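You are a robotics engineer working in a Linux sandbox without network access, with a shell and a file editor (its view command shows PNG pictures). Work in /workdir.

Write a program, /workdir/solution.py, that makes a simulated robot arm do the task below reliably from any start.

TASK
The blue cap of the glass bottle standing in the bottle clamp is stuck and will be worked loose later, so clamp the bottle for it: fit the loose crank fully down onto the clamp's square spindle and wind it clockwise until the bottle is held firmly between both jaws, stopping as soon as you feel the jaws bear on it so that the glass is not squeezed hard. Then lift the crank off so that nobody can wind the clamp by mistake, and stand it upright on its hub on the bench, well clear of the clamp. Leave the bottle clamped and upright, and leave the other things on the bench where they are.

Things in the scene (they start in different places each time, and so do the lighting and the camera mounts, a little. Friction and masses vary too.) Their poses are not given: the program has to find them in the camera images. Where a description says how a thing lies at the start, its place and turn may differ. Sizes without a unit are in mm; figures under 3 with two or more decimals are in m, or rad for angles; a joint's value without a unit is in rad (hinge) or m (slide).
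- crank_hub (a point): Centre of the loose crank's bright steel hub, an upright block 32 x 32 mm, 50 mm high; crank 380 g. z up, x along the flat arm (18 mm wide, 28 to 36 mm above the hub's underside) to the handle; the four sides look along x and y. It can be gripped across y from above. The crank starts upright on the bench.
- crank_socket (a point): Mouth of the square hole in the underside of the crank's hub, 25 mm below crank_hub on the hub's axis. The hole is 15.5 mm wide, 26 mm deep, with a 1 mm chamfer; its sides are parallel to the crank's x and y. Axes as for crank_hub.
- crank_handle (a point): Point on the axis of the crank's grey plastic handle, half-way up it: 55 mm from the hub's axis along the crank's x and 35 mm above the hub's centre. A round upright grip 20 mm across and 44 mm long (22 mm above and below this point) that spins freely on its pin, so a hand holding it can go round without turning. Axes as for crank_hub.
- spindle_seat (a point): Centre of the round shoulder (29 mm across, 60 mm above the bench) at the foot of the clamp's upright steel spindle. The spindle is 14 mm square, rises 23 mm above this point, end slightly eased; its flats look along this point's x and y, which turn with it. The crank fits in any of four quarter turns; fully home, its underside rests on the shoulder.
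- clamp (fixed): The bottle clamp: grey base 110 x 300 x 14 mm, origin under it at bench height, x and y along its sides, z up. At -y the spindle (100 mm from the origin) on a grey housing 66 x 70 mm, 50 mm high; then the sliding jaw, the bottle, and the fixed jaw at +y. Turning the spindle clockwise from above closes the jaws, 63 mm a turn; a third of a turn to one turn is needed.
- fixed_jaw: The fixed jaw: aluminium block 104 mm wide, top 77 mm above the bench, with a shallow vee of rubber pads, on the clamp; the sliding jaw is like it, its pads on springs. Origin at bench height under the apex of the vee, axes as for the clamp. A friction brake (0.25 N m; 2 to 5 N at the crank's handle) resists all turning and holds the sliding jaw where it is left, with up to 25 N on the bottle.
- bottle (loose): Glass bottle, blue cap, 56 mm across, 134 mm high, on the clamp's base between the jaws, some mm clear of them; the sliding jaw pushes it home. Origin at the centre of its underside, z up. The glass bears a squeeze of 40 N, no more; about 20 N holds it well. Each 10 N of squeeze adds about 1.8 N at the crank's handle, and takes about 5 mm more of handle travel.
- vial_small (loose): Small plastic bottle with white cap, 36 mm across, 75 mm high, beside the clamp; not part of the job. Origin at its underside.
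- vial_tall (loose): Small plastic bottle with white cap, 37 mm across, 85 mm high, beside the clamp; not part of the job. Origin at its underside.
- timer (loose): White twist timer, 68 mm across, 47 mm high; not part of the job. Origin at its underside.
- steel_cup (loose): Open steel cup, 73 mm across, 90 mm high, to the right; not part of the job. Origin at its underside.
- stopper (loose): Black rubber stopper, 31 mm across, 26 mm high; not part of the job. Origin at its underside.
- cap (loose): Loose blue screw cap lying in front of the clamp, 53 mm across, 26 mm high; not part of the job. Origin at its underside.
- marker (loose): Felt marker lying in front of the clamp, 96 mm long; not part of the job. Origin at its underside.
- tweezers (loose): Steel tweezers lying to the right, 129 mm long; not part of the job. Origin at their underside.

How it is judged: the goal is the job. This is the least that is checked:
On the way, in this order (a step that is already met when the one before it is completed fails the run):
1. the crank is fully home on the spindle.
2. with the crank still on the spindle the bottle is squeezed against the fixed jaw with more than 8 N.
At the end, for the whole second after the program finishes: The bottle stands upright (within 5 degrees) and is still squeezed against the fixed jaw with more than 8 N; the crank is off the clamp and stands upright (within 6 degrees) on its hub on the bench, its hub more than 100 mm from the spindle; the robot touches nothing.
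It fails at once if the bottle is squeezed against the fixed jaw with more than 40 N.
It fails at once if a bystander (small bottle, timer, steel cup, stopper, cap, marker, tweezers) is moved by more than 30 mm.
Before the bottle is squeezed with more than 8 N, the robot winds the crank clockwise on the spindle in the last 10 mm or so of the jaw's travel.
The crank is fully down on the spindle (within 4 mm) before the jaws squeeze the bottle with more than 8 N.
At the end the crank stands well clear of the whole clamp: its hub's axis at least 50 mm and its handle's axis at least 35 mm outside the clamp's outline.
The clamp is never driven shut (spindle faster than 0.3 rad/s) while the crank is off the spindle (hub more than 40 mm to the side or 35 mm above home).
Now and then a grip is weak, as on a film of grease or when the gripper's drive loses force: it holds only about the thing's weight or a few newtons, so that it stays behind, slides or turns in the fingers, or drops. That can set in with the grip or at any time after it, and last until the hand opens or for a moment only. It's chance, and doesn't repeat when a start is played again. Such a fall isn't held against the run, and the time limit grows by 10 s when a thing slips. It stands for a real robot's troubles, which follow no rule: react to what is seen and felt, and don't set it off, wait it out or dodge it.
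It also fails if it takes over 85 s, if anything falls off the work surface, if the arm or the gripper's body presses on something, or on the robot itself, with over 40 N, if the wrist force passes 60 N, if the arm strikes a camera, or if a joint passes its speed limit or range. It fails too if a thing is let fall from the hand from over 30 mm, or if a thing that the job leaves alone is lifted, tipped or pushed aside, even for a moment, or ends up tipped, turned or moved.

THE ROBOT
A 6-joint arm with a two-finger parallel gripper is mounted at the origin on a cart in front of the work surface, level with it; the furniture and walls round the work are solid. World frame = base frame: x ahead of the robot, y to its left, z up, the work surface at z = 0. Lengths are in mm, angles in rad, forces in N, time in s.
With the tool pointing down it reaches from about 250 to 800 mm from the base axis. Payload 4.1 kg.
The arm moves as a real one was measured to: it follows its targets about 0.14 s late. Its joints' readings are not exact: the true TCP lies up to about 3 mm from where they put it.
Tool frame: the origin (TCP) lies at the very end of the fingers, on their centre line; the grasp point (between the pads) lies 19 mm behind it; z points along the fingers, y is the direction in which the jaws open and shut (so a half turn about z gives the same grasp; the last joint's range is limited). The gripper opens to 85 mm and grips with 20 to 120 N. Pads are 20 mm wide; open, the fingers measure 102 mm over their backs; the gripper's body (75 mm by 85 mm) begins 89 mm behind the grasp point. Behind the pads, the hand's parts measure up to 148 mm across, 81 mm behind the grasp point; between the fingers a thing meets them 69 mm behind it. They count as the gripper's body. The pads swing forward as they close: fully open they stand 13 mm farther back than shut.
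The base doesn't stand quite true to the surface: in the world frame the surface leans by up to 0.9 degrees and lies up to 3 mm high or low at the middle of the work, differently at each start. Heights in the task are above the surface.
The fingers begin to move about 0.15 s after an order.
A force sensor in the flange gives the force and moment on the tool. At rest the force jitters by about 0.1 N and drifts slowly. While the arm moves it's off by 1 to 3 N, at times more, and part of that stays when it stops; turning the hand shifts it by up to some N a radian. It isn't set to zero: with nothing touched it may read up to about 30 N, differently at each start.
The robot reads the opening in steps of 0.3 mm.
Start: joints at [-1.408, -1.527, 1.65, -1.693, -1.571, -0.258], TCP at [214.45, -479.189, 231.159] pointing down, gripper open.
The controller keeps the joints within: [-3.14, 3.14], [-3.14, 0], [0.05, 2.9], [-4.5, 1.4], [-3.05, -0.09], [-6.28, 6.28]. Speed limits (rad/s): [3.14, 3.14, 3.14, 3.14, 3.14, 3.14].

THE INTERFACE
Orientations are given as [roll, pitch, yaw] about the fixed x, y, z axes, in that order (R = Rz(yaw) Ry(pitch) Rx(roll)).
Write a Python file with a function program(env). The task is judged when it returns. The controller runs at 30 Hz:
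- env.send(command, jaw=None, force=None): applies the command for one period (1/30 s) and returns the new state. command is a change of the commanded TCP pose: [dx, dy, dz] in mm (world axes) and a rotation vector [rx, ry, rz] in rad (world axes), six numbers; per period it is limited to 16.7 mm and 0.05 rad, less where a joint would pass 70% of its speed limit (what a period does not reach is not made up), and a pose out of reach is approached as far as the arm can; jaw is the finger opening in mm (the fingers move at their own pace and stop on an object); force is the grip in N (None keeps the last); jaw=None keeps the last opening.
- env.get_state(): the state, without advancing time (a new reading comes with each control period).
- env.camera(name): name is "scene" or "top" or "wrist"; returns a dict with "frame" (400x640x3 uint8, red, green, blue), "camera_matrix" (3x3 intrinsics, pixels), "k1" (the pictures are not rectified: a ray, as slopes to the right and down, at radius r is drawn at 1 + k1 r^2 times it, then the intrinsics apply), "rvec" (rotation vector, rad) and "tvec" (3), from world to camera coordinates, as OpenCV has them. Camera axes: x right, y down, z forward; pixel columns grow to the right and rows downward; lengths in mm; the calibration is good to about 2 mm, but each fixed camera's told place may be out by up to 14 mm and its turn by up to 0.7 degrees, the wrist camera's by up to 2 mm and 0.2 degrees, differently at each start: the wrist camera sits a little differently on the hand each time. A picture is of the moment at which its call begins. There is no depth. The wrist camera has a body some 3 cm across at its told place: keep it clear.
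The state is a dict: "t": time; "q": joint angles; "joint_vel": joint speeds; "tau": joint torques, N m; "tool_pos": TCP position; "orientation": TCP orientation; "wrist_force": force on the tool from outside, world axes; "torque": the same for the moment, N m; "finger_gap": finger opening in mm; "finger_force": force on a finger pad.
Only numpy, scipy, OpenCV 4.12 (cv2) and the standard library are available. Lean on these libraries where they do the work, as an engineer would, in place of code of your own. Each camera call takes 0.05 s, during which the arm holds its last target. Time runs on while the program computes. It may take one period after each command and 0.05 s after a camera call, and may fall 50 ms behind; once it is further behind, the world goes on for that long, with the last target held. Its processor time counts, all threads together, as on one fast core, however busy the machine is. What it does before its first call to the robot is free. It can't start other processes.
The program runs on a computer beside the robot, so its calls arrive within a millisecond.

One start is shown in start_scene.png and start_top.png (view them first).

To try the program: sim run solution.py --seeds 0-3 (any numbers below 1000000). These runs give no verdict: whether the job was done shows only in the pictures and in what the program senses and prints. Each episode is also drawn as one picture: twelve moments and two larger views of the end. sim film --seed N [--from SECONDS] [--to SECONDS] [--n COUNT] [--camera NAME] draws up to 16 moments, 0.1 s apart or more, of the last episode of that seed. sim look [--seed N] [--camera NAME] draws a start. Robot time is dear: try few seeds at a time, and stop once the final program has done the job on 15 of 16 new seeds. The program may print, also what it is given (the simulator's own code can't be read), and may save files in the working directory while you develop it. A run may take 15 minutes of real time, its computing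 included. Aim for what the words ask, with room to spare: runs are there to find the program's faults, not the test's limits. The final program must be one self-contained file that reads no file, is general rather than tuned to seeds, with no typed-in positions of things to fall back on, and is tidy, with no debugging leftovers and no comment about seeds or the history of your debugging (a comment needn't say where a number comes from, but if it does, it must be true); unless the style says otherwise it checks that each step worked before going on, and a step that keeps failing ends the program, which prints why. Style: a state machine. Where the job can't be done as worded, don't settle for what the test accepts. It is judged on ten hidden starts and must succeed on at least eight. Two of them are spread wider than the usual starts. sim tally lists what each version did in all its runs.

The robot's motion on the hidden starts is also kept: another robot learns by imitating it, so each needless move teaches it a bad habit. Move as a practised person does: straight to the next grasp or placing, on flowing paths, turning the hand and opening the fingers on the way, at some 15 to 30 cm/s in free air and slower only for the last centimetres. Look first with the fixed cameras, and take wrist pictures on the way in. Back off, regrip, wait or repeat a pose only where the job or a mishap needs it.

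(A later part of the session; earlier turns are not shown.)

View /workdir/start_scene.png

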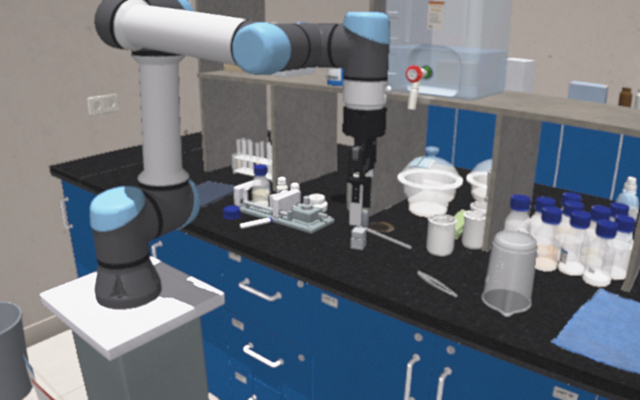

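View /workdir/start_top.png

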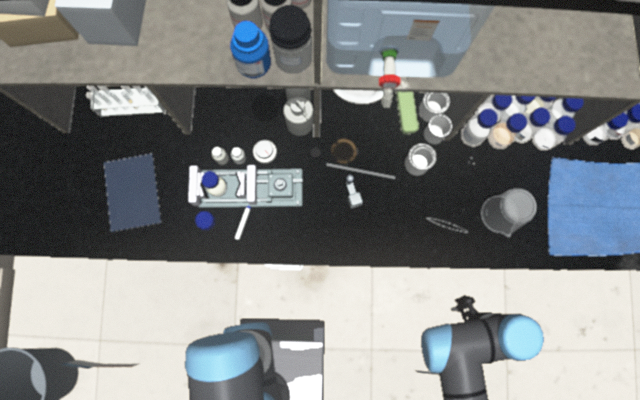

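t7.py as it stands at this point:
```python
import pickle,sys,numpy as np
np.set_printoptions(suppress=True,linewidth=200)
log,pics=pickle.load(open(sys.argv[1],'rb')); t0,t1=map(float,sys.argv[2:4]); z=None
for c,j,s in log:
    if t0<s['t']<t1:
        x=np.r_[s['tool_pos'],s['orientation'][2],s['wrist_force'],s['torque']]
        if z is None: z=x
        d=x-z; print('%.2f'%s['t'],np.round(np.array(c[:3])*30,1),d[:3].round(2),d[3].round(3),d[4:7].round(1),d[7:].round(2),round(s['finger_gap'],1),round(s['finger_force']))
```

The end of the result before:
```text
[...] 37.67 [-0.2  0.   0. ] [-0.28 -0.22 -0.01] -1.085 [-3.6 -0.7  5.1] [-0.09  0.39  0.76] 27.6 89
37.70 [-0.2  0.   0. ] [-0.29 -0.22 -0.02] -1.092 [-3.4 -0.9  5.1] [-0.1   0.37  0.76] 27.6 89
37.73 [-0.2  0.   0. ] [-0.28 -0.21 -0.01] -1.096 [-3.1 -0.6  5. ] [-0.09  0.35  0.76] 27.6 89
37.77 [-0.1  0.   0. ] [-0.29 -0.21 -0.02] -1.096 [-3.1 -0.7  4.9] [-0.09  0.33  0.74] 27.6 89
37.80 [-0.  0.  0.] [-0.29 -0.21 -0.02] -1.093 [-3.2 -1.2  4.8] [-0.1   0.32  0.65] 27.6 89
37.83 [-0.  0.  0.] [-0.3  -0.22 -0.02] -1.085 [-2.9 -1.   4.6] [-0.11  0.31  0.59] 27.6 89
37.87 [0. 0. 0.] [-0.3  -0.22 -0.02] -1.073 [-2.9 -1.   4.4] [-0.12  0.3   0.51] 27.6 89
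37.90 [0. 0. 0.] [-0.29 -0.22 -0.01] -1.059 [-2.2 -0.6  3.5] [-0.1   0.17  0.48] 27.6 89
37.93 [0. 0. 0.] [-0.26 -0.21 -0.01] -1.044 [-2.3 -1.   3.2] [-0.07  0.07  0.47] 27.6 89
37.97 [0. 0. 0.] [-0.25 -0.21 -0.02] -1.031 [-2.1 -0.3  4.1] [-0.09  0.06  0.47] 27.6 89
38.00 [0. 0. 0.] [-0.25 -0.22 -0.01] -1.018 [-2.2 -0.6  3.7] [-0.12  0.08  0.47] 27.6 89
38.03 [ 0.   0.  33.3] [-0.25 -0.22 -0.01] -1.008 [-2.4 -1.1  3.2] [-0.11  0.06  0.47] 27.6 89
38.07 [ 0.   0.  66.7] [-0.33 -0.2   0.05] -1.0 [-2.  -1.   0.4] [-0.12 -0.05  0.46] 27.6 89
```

```bash
cd /workdir && cat > t14.py <<'E'
import pickle,sys,glob,numpy as np
for f in sorted(glob.glob('d/run*.pkl')):
    log,_=pickle.load(open(f,'rb')); S=[l[2] for l in log]
    yaw=np.unwrap([s['orientation'][2] for s in S]); T=np.array([s['torque'][2] for s in S]); P=np.array([s['tool_pos'] for s in S]); w=np.array([l[0][5] for l in log])
    on=(P[:,2]<92)&(P[:,2]>72)&(np.abs(np.gradient(P[:,2]))<.1)&(w<0)&(np.array([s['finger_force'] for s in S])>60); i=np.flatnonzero(on)
    if len(i)<30: continue
    e=i[0]+yaw[i[0]:i[-1]+6].argmin()
    print(f,(T[e-4:e+16]-T[e+12]).round(2), 'start', (T[i[0]:i[0]+22:2]-T[i[0]]).round(2))
E
python3 t14.py; python3 t7.py d/run26_5560.pkl 14 17
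```

```text
d/run10_12262.pkl [ 0.29  0.29  0.31  0.29  0.28  0.24  0.19  0.12  0.06  0.02  0.01 -0.
  0.   -0.02 -0.02 -0.    0.   -0.01 -0.01 -0.02] start [ 0.    0.01  0.03  0.01  0.05  0.08  0.18  0.14  0.11  0.07 -0.  ]
d/run11_1842.pkl [ 0.49  0.49  0.49  0.49  0.49  0.39  0.26  0.18  0.1   0.04  0.01  0.01
  0.01  0.03  0.01  0.01  0.    0.    0.   -0.  ] start [ 0.   -0.   -0.01 -0.02 -0.03  0.14  0.11  0.09  0.05  0.01 -0.03]
d/run12_2491.pkl [ 0.46  0.47  0.47  0.48  0.47  0.38  0.25  0.13  0.09  0.02 -0.01 -0.01
 -0.01  0.01  0.01  0.01  0.    0.   -0.    0.01] start [ 0.   -0.02 -0.03  0.03  0.2   0.17  0.11  0.05  0.03 -0.03 -0.06]
d/run13_12073.pkl [ 0.4   0.41  0.39  0.41  0.4   0.33  0.21  0.11  0.04 -0.02 -0.03 -0.03
 -0.04 -0.01 -0.03  0.01  0.    0.01 -0.01 -0.02] start [ 0.    0.01 -0.03 -0.01 -0.06 -0.03  0.12  0.08  0.06  0.01 -0.01]
d/run14_4100.pkl [ 0.37  0.36  0.37  0.37  0.36  0.3   0.17  0.09  0.05 -0.   -0.02 -0.05
 -0.01 -0.01 -0.01 -0.01  0.    0.02 -0.01 -0.  ] start [ 0.    0.01 -0.01  0.03  0.06  0.27  0.3   0.32  0.33  0.38  0.42]
d/run15_7737.pkl [ 0.44  0.43  0.42  0.43  0.42  0.35  0.2   0.1   0.03 -0.01 -0.02 -0.01
 -0.02 -0.02  0.01 -0.    0.   -0.01 -0.01  0.  ] start [ 0.    0.01  0.01 -0.   -0.03  0.23  0.1   0.04 -0.02 -0.08 -0.15]
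d/run16_3307.pkl [ 0.45  0.43  0.43  0.42  0.42  0.35  0.2   0.12  0.07  0.02 -0.   -0.
 -0.01  0.    0.    0.01  0.    0.    0.    0.01] start [0.   0.02 0.   0.01 0.03 0.04 0.04 0.08 0.23 0.22 0.22]
d/run1_20289.pkl [-0.   -0.   -0.    0.01  0.02  0.01  0.03  0.02  0.03  0.02  0.03  0.02
  0.02  0.    0.01  0.01  0.    0.01 -0.   -0.04] start [0.   0.01 0.02 0.01 0.02 0.04 0.08 0.27 0.27 0.26 0.26]
d/run20_7475.pkl [ 0.45  0.45  0.45  0.45  0.46  0.42  0.3   0.18  0.11  0.06  0.02 -0.
 -0.   -0.    0.    0.    0.    0.   -0.   -0.  ] start [ 0.    0.01 -0.    0.02  0.04  0.34  0.28  0.3   0.3   0.3   0.32]
d/run21_7306.pkl [ 0.46  0.46  0.46  0.46  0.45  0.37  0.22  0.12  0.06  0.02 -0.01 -0.01
 -0.01 -0.   -0.    0.01  0.   -0.01 -0.02 -0.01] start [0.   0.02 0.02 0.04 0.07 0.13 0.31 0.31 0.32 0.33 0.33]
d/run22_7922.pkl [ 0.43  0.44  0.43  0.45  0.45  0.39  0.28  0.14  0.06  0.01 -0.   -0.01
 -0.01 -0.   -0.01 -0.    0.   -0.   -0.   -0.  ] start [ 0.    0.   -0.01 -0.03 -0.03  0.07  0.11  0.04 -0.03 -0.06 -0.16]
d/run23_4043.pkl [ 0.28  0.3   0.3   0.3   0.28  0.19  0.13  0.05  0.02  0.01  0.01  0.
  0.01  0.    0.   -0.    0.    0.01  0.01  0.01] start [0.   0.03 0.03 0.04 0.07 0.29 0.32 0.35 0.37 0.4  0.44]
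d/run24_5338.pkl [ 0.42  0.41  0.42  0.41  0.42  0.37  0.22  0.12  0.05  0.01 -0.01 -0.02
 -0.04 -0.04 -0.04 -0.03  0.   -0.03 -0.01 -0.04] start [0.   0.02 0.06 0.07 0.07 0.05 0.08 0.31 0.3  0.3  0.31]
d/run25_7843.pkl [ 0.48  0.49  0.49  0.48  0.48  0.4   0.26  0.14  0.09  0.03 -0.02  0.
  0.01  0.01  0.02  0.01  0.    0.   -0.    0.01] start [0.   0.03 0.04 0.03 0.1  0.29 0.27 0.26 0.3  0.29 0.28]
d/run26_5560.pkl [ 0.4   0.39  0.39  0.4   0.38  0.36  0.22  0.12  0.05  0.01 -0.02 -0.01
 -0.02 -0.01  0.01  0.    0.    0.01  0.03  0.03] start [0.   0.02 0.01 0.03 0.05 0.15 0.37 0.39 0.47 0.5  0.53]
d/run2_838.pkl [ 0.43  0.44  0.44  0.44  0.44  0.35  0.22  0.13  0.06  0.02 -0.   -0.01
 -0.02 -0.01 -0.01  0.    0.   -0.01 -0.01 -0.02] start [0.   0.01 0.   0.   0.03 0.06 0.27 0.27 0.28 0.28 0.28]
d/run3_4492.pkl [ 0.38  0.39  0.39  0.39  0.4   0.35  0.23  0.12  0.05  0.01 -0.02 -0.
  0.   -0.   -0.01 -0.01  0.    0.   -0.   -0.01] start [ 0.   -0.02  0.    0.01  0.01  0.23  0.22  0.24  0.24  0.24  0.23]
d/run4_17758.pkl [ 0.45  0.45  0.46  0.47  0.46  0.4   0.27  0.15  0.06  0.02 -0.01 -0.02
 -0.03 -0.03 -0.02 -0.01  0.    0.01  0.01  0.01] start [0.   0.03 0.07 0.06 0.07 0.06 0.08 0.11 0.15 0.31 0.28]
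d/run5_2817.pkl [ 0.3   0.29  0.3   0.29  0.3   0.25  0.2   0.13  0.09  0.07  0.04  0.02
 -0.   -0.01 -0.    0.01  0.   -0.   -0.    0.01] start [ 0.   -0.01 -0.03 -0.   -0.01  0.13  0.17  0.12  0.08  0.02 -0.02]
d/run6_1690.pkl [ 0.36  0.36  0.36  0.36  0.35  0.28  0.21  0.13  0.07  0.04  0.02  0.01
  0.02  0.01  0.01 -0.    0.    0.01 -0.01  0.  ] start [ 0.   -0.01 -0.01 -0.03  0.01  0.16  0.12  0.1   0.07  0.   -0.03]
d/run7_929.pkl [ 0.45  0.46  0.45  0.44  0.45  0.4   0.27  0.15  0.08  0.03  0.01 -0.02
 -0.01  0.    0.01  0.    0.    0.01  0.01  0.  ] start [ 0.   -0.01 -0.    0.   -0.01  0.22  0.2   0.21  0.18  0.17  0.16]
d/run8_10309.pkl [ 0.45  0.46  0.45  0.46  0.46  0.41  0.27  0.13  0.07  0.05 -0.    0.
  0.   -0.01 -0.    0.01  0.   -0.01  0.    0.  ] start [ 0.    0.   -0.    0.01 -0.    0.01  0.01 -0.01  0.01 -0.   -0.01]
d/run9_9242.pkl [ 0.46  0.46  0.45  0.44  0.45  0.37  0.23  0.11  0.06  0.01 -0.   -0.01
  0.   -0.01  0.02  0.01  0.    0.02  0.02  0.02] start [0.   0.03 0.04 0.05 0.07 0.12 0.31 0.33 0.34 0.33 0.38]
14.03 [0. 0. 0.] [0. 0. 0.] 0.0 [0. 0. 0.] [0. 0. 0.] 28.1 90
14.06 [0. 0. 0.] [-0.   -0.   -0.01] -0.004 [-0.2 -0.2 -0.3] [0.   0.02 0.01] 28.1 90
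14.09 [0. 0. 0.] [ 0.01 -0.   -0.  ] -0.006 [-0.   0.1 -0.7] [-0.01  0.04 -0.  ] 28.1 90
14.12 [0. 0. 0.] [ 0.01 -0.01 -0.01] -0.005 [ 0.  -0.1 -0.3] [ 0.01  0.04 -0.03] 28.1 90
14.16 [0. 0. 0.] [ 0.01 -0.   -0.01] -0.001 [-0.1  0.1 -0.3] [ 0.05  0.03 -0.17] 28.1 90
14.19 [0. 0. 0.] [ 0.01  0.01 -0.01] 0.007 [-0.3  0.1 -0.1] [ 0.11  0.06 -0.27] 28.1 90
14.22 [0. 0. 0.] [ 0.    0.02 -0.01] 0.019 [-1.1  0.7  0.7] [ 0.16  0.11 -0.34] 28.1 90
14.26 [-0. -0.  0.] [0.   0.03 0.  ] 0.032 [-1.1  1.1  1. ] [ 0.2   0.16 -0.38] 28.1 90
14.29 [-0.1  0.   0. ] [0.01 0.05 0.01] 0.046 [-0.8  1.8  0.7] [ 0.23  0.11 -0.41] 28.1 90
14.32 [-0.1  0.1  0. ] [0.02 0.06 0.02] 0.059 [-0.3  0.8 -0. ] [ 0.25 -0.03 -0.4 ] 28.1 90
14.36 [0. 0. 0.] [0.05 0.06 0.03] 0.071 [0.4 1.4 0.3] [ 0.2  -0.12 -0.41] 28.1 90
14.39 [ 0.   0.  33.3] [0.07 0.06 0.03] 0.081 [ 0.4  1.3 -0.1] [ 0.17 -0.21 -0.4 ] 28.1 90
14.43 [ 0.   0.  66.7] [0.02 0.06 0.09] 0.088 [ 0.5  1.2 -2.7] [ 0.18 -0.34 -0.38] 28.1 90
14.46 [ 0.  0. 70.] [-0.15  0.08  0.36] 0.094 [ 0.6  1.5 -5.6] [ 0.14 -0.18 -0.39] 28.1 89
14.49 [ 0.  0. 70.] [-0.31  0.09  1.12] 0.097 [ 0.6  1.  -5.4] [ 0.16 -0.15 -0.39] 28.1 89
14.53 [ 0.  0. 70.] [-0.36  0.11  2.45] 0.1 [ 0.9  0.5 -5.5] [ 0.14 -0.19 -0.38] 28.1 89
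14.56 [ 0.  0. 70.] [-0.33  0.1   4.18] 0.101 [ 0.6  0.3 -5.4] [ 0.16 -0.18 -0.36] 28.1 89
14.59 [ 0.  0. 70.] [-0.29  0.1   6.17] 0.102 [ 0.1  0.7 -4.9] [ 0.18 -0.19 -0.36] 28.1 89
14.62 [ 0.  0. 70.] [-0.26  0.09  8.31] 0.103 [ 1.3  1.2 -5.1] [ 0.14 -0.19 -0.39] 28.1 89
14.66 [ 0.  0. 70.] [-0.23  0.08 10.52] 0.103 [ 0.6  1.3 -4.5] [ 0.11 -0.21 -0.4 ] 28.1 89
14.69 [ 0.  0. 70.] [-0.21  0.08 12.78] 0.104 [ 0.4  1.3 -4.7] [ 0.11 -0.18 -0.41] 28.1 89
14.72 [ 0.  0. 70.] [-0.19  0.08 15.08] 0.104 [ 0.2  2.1 -4.6] [ 0.12 -0.19 -0.42] 28.1 89
14.76 [ 0.  0. 70.] [-0.18  0.08 17.38] 0.104 [ 0.   0.8 -5.2] [ 0.13 -0.2  -0.39] 28.1 89
14.79 [ 0.  0. 70.] [-0.18  0.07 19.71] 0.104 [ 0.   1.  -5.7] [ 0.14 -0.22 -0.37] 28.1 89
14.82 [ -9.8 -31.5  65.2] [-0.17  0.07 22.03] 0.104 [ 0.3  0.8 -4.3] [ 0.14 -0.19 -0.39] 28.1 89
14.86 [-19.5 -62.7  58.7] [-0.2  -0.01 24.35] 0.104 [ 0.7  1.5 -5.2] [ 0.18 -0.23 -0.39] 29.7 56
14.89 [-29.  -93.5  49.9] [-0.31 -0.43 26.63] 0.104 [ 0.9  2.  -1. ] [ 0.15 -0.22 -0.39] 34.1 0
14.93 [ -38.3 -123.6   39.1] [-0.44 -1.43 28.97] 0.104 [ 0.6  1.5 -0.8] [ 0.19 -0.22 -0.37] 35.9 0
14.96 [ -47.5 -153.    26.4] [-0.87 -3.12 31.06] 0.104 [-0.1  1.9 -0.8] [ 0.21 -0.18 -0.38] 35.9 0
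14.99 [ -56.4 -181.8   12.1] [-1.63 -5.67 32.87] 0.104 [ 0.4  1.1 -0.4] [ 0.22 -0.23 -0.39] 36.1 0
15.03 [ -65.2 -210.1   -3.2] [-2.66 -9.09 34.34] 0.105 [ 0.7  1.3 -0.7] [ 0.21 -0.22 -0.38] 36.1 0
15.06 [ -74.  -238.6  -18. ] [ -4.04 -13.43  35.38] 0.105 [1.6 1.7 0.1] [ 0.22 -0.22 -0.38] 36.1 0
15.09 [ -77.  -248.3  -18.9] [ -5.6  -18.73  36.11] 0.105 [1.5 1.3 0.5] [ 0.23 -0.21 -0.38] 36.1 0
15.12 [ -77.  -248.3  -18.5] [ -7.43 -24.94  36.41] 0.105 [1.9 2.  0.3] [ 0.19 -0.19 -0.39] 36.1 0
15.16 [ -77.  -248.3  -49.5] [ -9.56 -31.85  36.36] 0.105 [ 0.7  1.  -0.5] [ 0.17 -0.19 -0.38] 36.1 0
15.19 [ -77.  -248.3  -73.2] [-11.81 -39.22  36.  ] 0.105 [ 0.8 12.4 -4.3] [ 2.8  -0.15 -0.27] 36.1 3
15.22 [ -77.  -248.3  -91.4] [-14.37 -46.37  34.93] 0.105 [ 2.5 12.2 -4.1] [ 3.61 -0.99 -0.15] 36.1 6
15.26 [ -77.  -248.3 -105.4] [-16.08 -53.52  33.8 ] 0.105 [9.8 9.1 4.6] [ 1.89 -2.78 -0.24] 36.1 4
15.29 [ -77.  -248.3 -116.1] [-18.08 -62.51  32.44] 0.105 [11.4  2.5  7.7] [ 0.85 -3.81 -0.32] 36.1 6
15.32 [ -71.5 -230.4 -104.5] [-19.95 -71.12  30.58] 0.105 [11.4  2.6 11.7] [ 0.74 -3.82 -0.43] 36.1 6
15.36 [ 98.4 260.8 110.9] [-22.28 -79.67  28.03] 0.104 [ 7.  -4.3  6.8] [-0.83 -1.8  -0.45] 34.6 2
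15.39 [ 98.4 260.8 110.9] [-25.43 -86.29  24.79] 0.104 [-1.6 -4.3 -3.3] [-0.55  0.13 -0.36] 29.9 0
15.43 [ 98.4 260.8 110.9] [-27.07 -88.96  22.99] 0.103 [-0.7 -3.3 -3.1] [-0.5   0.07 -0.38] 25.0 0
15.46 [ 55.3 146.6  62.3] [-26.85 -87.95  23.12] 0.102 [-0.5 -2.2 -1.8] [-0.32 -0.02 -0.36] 20.1 0
15.49 [ 0.   0.  33.3] [-25.38 -84.63  24.6 ] 0.103 [ 0.4 -0.1 -1.1] [-0.04 -0.14 -0.37] 15.0 0
15.53 [ 0.   0.  66.7] [-23.62 -80.65  26.56] 0.103 [ 0.8  1.8 -1.1] [ 0.21 -0.25 -0.38] 10.1 0
15.56 [  0.   0. 100.] [-22.25 -77.36  28.51] 0.104 [ 0.9  1.7 -1.3] [ 0.27 -0.25 -0.35] 5.2 0
15.59 [ 0.   0.  93.3] [-21.4  -75.02  30.51] 0.104 [ 0.6  1.9 -1. ] [ 0.24 -0.23 -0.35] 0.8 0
15.62 [ 0.   0.  71.6] [-20.88 -73.48  32.79] 0.105 [ 1.   1.8 -1.4] [ 0.18 -0.21 -0.37] 0.0 0
15.66 [ 0.   0.  54.9] [-20.52 -72.54  35.33] 0.105 [ 0.6  1.2 -1.1] [ 0.16 -0.22 -0.36] 0.0 0
15.69 [ 0.   0.  42.1] [-20.26 -71.97  37.87] 0.105 [ 0.2  0.8 -0.7] [ 0.12 -0.2  -0.37] 0.0 0
15.72 [ 0.   0.  32.2] [-20.08 -71.64  40.25] 0.105 [ 0.3  1.  -0.5] [ 0.11 -0.21 -0.38] 0.0 0
15.76 [ 0.   0.  24.7] [-19.97 -71.44  42.3 ] 0.105 [0.9 1.3 0.3] [ 0.1  -0.16 -0.39] 0.0 0
15.79 [ 0.  0. 19.] [-19.91 -71.32  44.02] 0.105 [ 0.7  1.  -0.3] [ 0.08 -0.19 -0.38] 0.0 0
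15.82 [ 0.   0.  14.5] [-19.88 -71.25  45.43] 0.105 [ 1.1  0.9 -0.6] [ 0.09 -0.19 -0.36] 0.0 0
15.86 [ -8.4 -25.   -5.9] [-19.88 -71.21  46.56] 0.105 [ 0.7  1.2 -0.5] [ 0.09 -0.19 -0.38] 0.0 0
15.89 [-4.8  1.6 14. ] [-19.89 -71.31  47.42] 0.105 [ 0.5  1.4 -0.4] [ 0.11 -0.21 -0.37] 0.0 0
15.93 [-1.  28.1 33.8] [-19.98 -71.46  48.02] 0.105 [ 0.5  1.1 -0.8] [ 0.09 -0.19 -0.37] 0.0 0
15.96 [ 2.7 54.8 53.3] [-20.11 -71.51  48.54] 0.105 [ 0.3  0.2 -0.8] [ 0.07 -0.19 -0.36] 0.0 0
15.99 [ 6.6 81.9 72.5] [-20.25 -71.2   49.2 ] 0.105 [ 0.2  0.6 -0.8] [ 0.   -0.2  -0.37] 0.0 0
16.02 [ 10.5 109.4  90.9] [-20.33 -70.45  50.21] 0.104 [ 0.  -0.3 -1.7] [-0.01 -0.16 -0.37] 1.3 0
16.06 [ 14.6 137.7 108. ] [-20.3  -69.01  51.69] 0.104 [ 0.4 -0.5 -1.7] [-0.01 -0.15 -0.37] 5.9 0
16.09 [ 18.8 167.1 123.1] [-20.16 -66.82  53.69] 0.104 [ 0.7 -0.2 -2.7] [-0.04 -0.16 -0.38] 10.8 0
16.12 [ 23.3 198.2 134.2] [-19.87 -63.81  56.25] 0.104 [ 0.2  0.4 -1.9] [-0.06 -0.18 -0.37] 16.0 0
16.16 [ 27.9 231.1 131.3] [-19.43 -59.91  59.35] 0.104 [-0.3 -0.7 -0.9] [-0.06 -0.15 -0.37] 20.9 0
16.19 [ 30.9 252.2 105.7] [-18.84 -55.06  62.9 ] 0.104 [ 0.2  0.1 -1.7] [-0.07 -0.19 -0.38] 25.8 0
16.23 [ 31.8 258.1  73.8] [-18.06 -49.26  66.74] 0.104 [ 0.5 -1.2 -1. ] [-0.03 -0.15 -0.37] 31.0 0
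16.26 [ 31.8 258.1  56.6] [-17.14 -42.6   70.5 ] 0.104 [ 0.5 -0.1 -2.1] [-0.02 -0.16 -0.37] 35.9 0
16.29 [ 31.8 258.1  43.4] [-16.13 -35.26  73.94] 0.104 [-0.3 -0.7 -0.5] [ 0.02 -0.15 -0.38] 41.0 0
16.32 [ 31.8 258.1  33.3] [-15.11 -27.43  76.86] 0.104 [-0.2  0.8 -0.5] [ 0.03 -0.15 -0.39] 45.9 0
16.36 [ 30.  243.4  25.5] [-14.08 -19.32  79.29] 0.104 [ 0.3  0.4 -0.2] [ 0.06 -0.16 -0.36] 50.8 0
16.39 [ 27.6 224.5  19.6] [-13.06 -11.03  81.25] 0.104 [-0.8  0.5  0.1] [ 0.11 -0.19 -0.36] 51.9 0
16.43 [ 25.3 205.5  15. ] [-12.07  -2.79  82.8 ] 0.104 [0.6 1.5 0.2] [ 0.14 -0.18 -0.37] 51.9 0
16.46 [ 23.  186.4  11.5] [-11.12   5.21  84.04] 0.105 [ 0.9  1.5 -1.4] [ 0.16 -0.2  -0.37] 52.1 0
16.49 [ 20.6 167.2   8.8] [-10.23  12.84  84.98] 0.105 [ 1.7  0.6 -1.5] [ 0.16 -0.18 -0.38] 52.1 0
16.52 [ 17.3 140.2   6.8] [-9.4  19.99 85.68] 0.105 [ 0.8  1.4 -1.1] [ 0.19 -0.19 -0.36] 52.1 0
16.56 [ 13.2 107.5   5.2] [-8.65 26.59 86.27] 0.105 [ 0.3  2.9 -1.2] [ 0.19 -0.19 -0.37] 52.1 0
16.59 [10.2 82.4  4. ] [-7.97 32.5  86.76] 0.105 [ 0.3  1.8 -0.7] [ 0.22 -0.17 -0.37] 52.1 0
16.62 [ 7.8 63.2  3. ] [-7.39 37.64 87.15] 0.105 [ 1.   1.6 -0.7] [ 0.2  -0.19 -0.39] 52.1 0
16.66 [ 6.  48.5  2.3] [-6.91 41.98 87.39] 0.105 [ 0.5  2.  -0.6] [ 0.22 -0.19 -0.36] 52.1 0
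16.69 [ 4.6 37.1  1.8] [-6.53 45.54 87.57] 0.105 [0.2 2.2 0.1] [ 0.2  -0.18 -0.37] 52.1 0
16.73 [ 3.5 28.5  1.4] [-6.2  48.42 87.72] 0.105 [ 0.9  1.6 -0.6] [ 0.18 -0.17 -0.38] 52.1 0
16.76 [ 2.7 21.8  1.1] [-5.95 50.72 87.83] 0.105 [ 0.6  1.6 -0.6] [ 0.17 -0.19 -0.38] 52.1 0
16.79 [ 2.1 16.7  0.8] [-5.75 52.52 87.92] 0.105 [ 0.5  0.6 -0.5] [ 0.16 -0.18 -0.35] 52.1 0
16.82 [ 1.6 12.8  0.6] [-5.58 53.94 87.98] 0.105 [-0.   1.2 -0.8] [ 0.14 -0.2  -0.37] 52.1 0
16.86 [1.2 9.8 0.5] [-5.46 55.05 88.03] 0.105 [ 0.1  0.9 -1. ] [ 0.14 -0.19 -0.36] 52.1 0
16.89 [0.9 7.5 0.4] [-5.34 55.91 88.09] 0.105 [ 0.8  1.3 -0.8] [ 0.12 -0.18 -0.37] 52.1 0
```

```bash
cd /workdir && python3 - <<'E'
import pickle,numpy as np,cv2
log,pics=pickle.load(open('d/run24_5338.pkl','rb'))
ims=[]
for i,(n,st,c) in enumerate(pics):
    print(i,n,round(st['t'],2),np.round(st['tool_pos']),np.round(st['orientation'],2),round(st['finger_gap']))
    if st['tool_pos'][2]>165 and st['t']>4 and abs(st['joint_vel']).max()<.3:
        im=np.ascontiguousarray(c['frame'][...,::-1]); cv2.putText(im,str(i),(10,30),0,1,(0,255,255),2); ims.append(im)
ims=ims[:9]; ims+=[ims[0]*0]*(-len(ims)%3)
cv2.imwrite('a.png',np.vstack([np.hstack(ims[i:i+3]) for i in range(0,len(ims),3)]))
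E
cat t12.py t13.py
```

View /workdir/a.png

```text
0 top 0.0 [ 214. -479.  231.] [-3.14  0.   -1.15] 85
1 wrist 0.14 [ 214. -479.  231.] [-3.14  0.   -1.15] 85
2 wrist 0.82 [ 307. -438.  228.] [-3.14  0.   -0.6 ] 52
3 wrist 1.24 [ 394. -398.  215.] [ 3.14 -0.   -0.28] 52
4 wrist 1.62 [ 469. -366.  163.] [ 3.14 -0.   -0.26] 52
5 wrist 3.11 [ 523. -344.   37.] [-3.14  0.   -0.23] 27
6 wrist 5.29 [ 448. -256.  170.] [3.14 0.   0.18] 52
7 wrist 7.32 [ 418. -264.  277.] [ 3.14 -0.    0.18] 52
8 wrist 10.72 [ 555. -239.  240.] [-3.14  0.   -2.92] 52
9 wrist 20.26 [ 587. -160.  170.] [ 3.14  0.03 -1.81] 52
10 wrist 28.41 [ 553. -284.  167.] [3.14 0.   1.23] 52
11 wrist 28.78 [ 553. -284.  169.] [-3.14  0.    1.23] 52
12 wrist 29.03 [ 555. -278.  164.] [3.14 0.   1.23] 52
13 wrist 31.58 [ 552. -281.  169.] [3.14 0.   1.23] 52
14 wrist 31.94 [ 552. -284.  170.] [-3.14  0.    1.23] 52
15 wrist 32.23 [ 555. -274.  162.] [3.14 0.   1.26] 52
16 wrist 33.74 [ 570. -220.   34.] [-3.14 -0.    1.27] 27
17 wrist 34.02 [ 555. -209.   80.] [-3.14 -0.    1.27] 27
18 wrist 34.27 [ 521. -180.  104.] [-3.14  0.    1.28] 27
19 wrist 34.52 [ 504. -137.  110.] [-3.14 -0.    1.41] 27
20 wrist 34.88 [501. -77. 111.] [-3.14 -0.    1.73] 27
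21 wrist 45.76 [ 468. -136.  170.] [-3.14  0.   -1.57] 52
22 wrist 47.7 [ 468. -103.  277.] [-3.14 -0.   -1.57] 52
23 wrist 51.08 [ 469. -243.  240.] [-3.14  0.    1.54] 52
from lib import *
import pickle,sys,glob
class E:
    def __init__(s,st): s.s=st
    def get_state(s): return s.s
for k in range(1,11):
    log,_=pickle.load(open(glob.glob(f'd/run{k}_*')[0],'rb')); S=[l[2] for l in log]
    yaw=np.unwrap([s['orientation'][2] for s in S]); P=np.array([s['tool_pos'] for s in S]); w=np.array([l[0][5] for l in log])
    on=(P[:,2]<92)&(P[:,2]>75)&(np.abs(np.gradient(P[:,2]))<.1)&(w<-1e-3); I=np.flatnonzero(on); I=I[I>=I[np.flatnonzero(np.diff(I)==1)[0]]]
    ih=np.flatnonzero(P[:I[0],2]>P[I[0],2]+30)[-1]
    j=Job(E(S[0])); a=j.arm; out=[]; base=[]
    for i,s in enumerate(S[:I[-1]+6]):
        a.state=s; a.readings.append(np.r_[s['wrist_force'],-a.tool.R[:,2]@s['torque'],yaw[i]])
        if i<ih and not(k==10 and 140<i<330): a.free_readings.append(a.readings[-1])
        if i==ih: a.tare()
        if i>=I[0]:
            t=yaw[I[0]]-yaw[i]; q=j.squeeze_felt(t,a.felt(2)[3])
            if q: out.append((round(t,2),round(q)))
            if t>.35: base.append(a.felt(2)[3])
    print(k,np.round(base[::max(1,len(base)//10)],3),np.array(out)[::3].tolist())
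import lib
from lib import *
import pickle,glob
def tool(s): return Pose(s['tool_pos'],Rotation.from_euler('xyz',s['orientation']).as_matrix())
def jaw(view,clamp,hidden,sat,width):
    places = np.arange(50, 115, 0.5); scores=[]
    for side in (-1, 1):
        edge = np.broadcast_arrays(np.linspace(-45, 45, 19), places[:, None] + side * JAW_THICKNESS / 2, 16.5)
        points = clamp(np.stack(edge, -1)); px=view.project(points); seen=(sample(view.mask(hidden), px) == 0)&view.contains(px,3)
        n=view.project(points+side*clamp.R[:,1])-px; n/=np.linalg.norm(n,axis=-1,keepdims=True)
        d=sample(view.log,px-width*n)-sample(view.log,px+width*n)
        scores.append((np.clip(d/sat,-1,1)*seen).mean(1))
    score = cv2.GaussianBlur(np.sqrt(np.maximum(scores, 0).prod(0)), (0, 0), 2).ravel()
    k=score.argmax(); return '%5.1f %.2f/%.2f'%(places[k],score[k],score[abs(places-places[k])>4].max())
for k in list(range(2,18)):
    log,pics=pickle.load(open(glob.glob(f'd/run{k}_*')[0],'rb')); cl=spot_clamp(View(pics[0][2])); print(k)
    ps=[p for p in pics if p[1]['finger_gap']<33 and p[1]['t']<(12.5 if k==17 else 6.5)][-2:]
    for n,s,c in ps:
        v=View(c);T=tool(s);H=hand_bodies(T,32)+[T(box((-16,16),(-16,16),(-30,21)))]
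        p,sh=fit(v,clamp_edges,slide(v,clamp_edges,cl,40,H),[15,15,5,.008,.008,.1],H)
        print('   %.2f'%sh,*[jaw(v,p,H,*a)+' |' for a in ((.4,1.5),(.2,1.5),(.12,1.5),(.2,2.2))])
```

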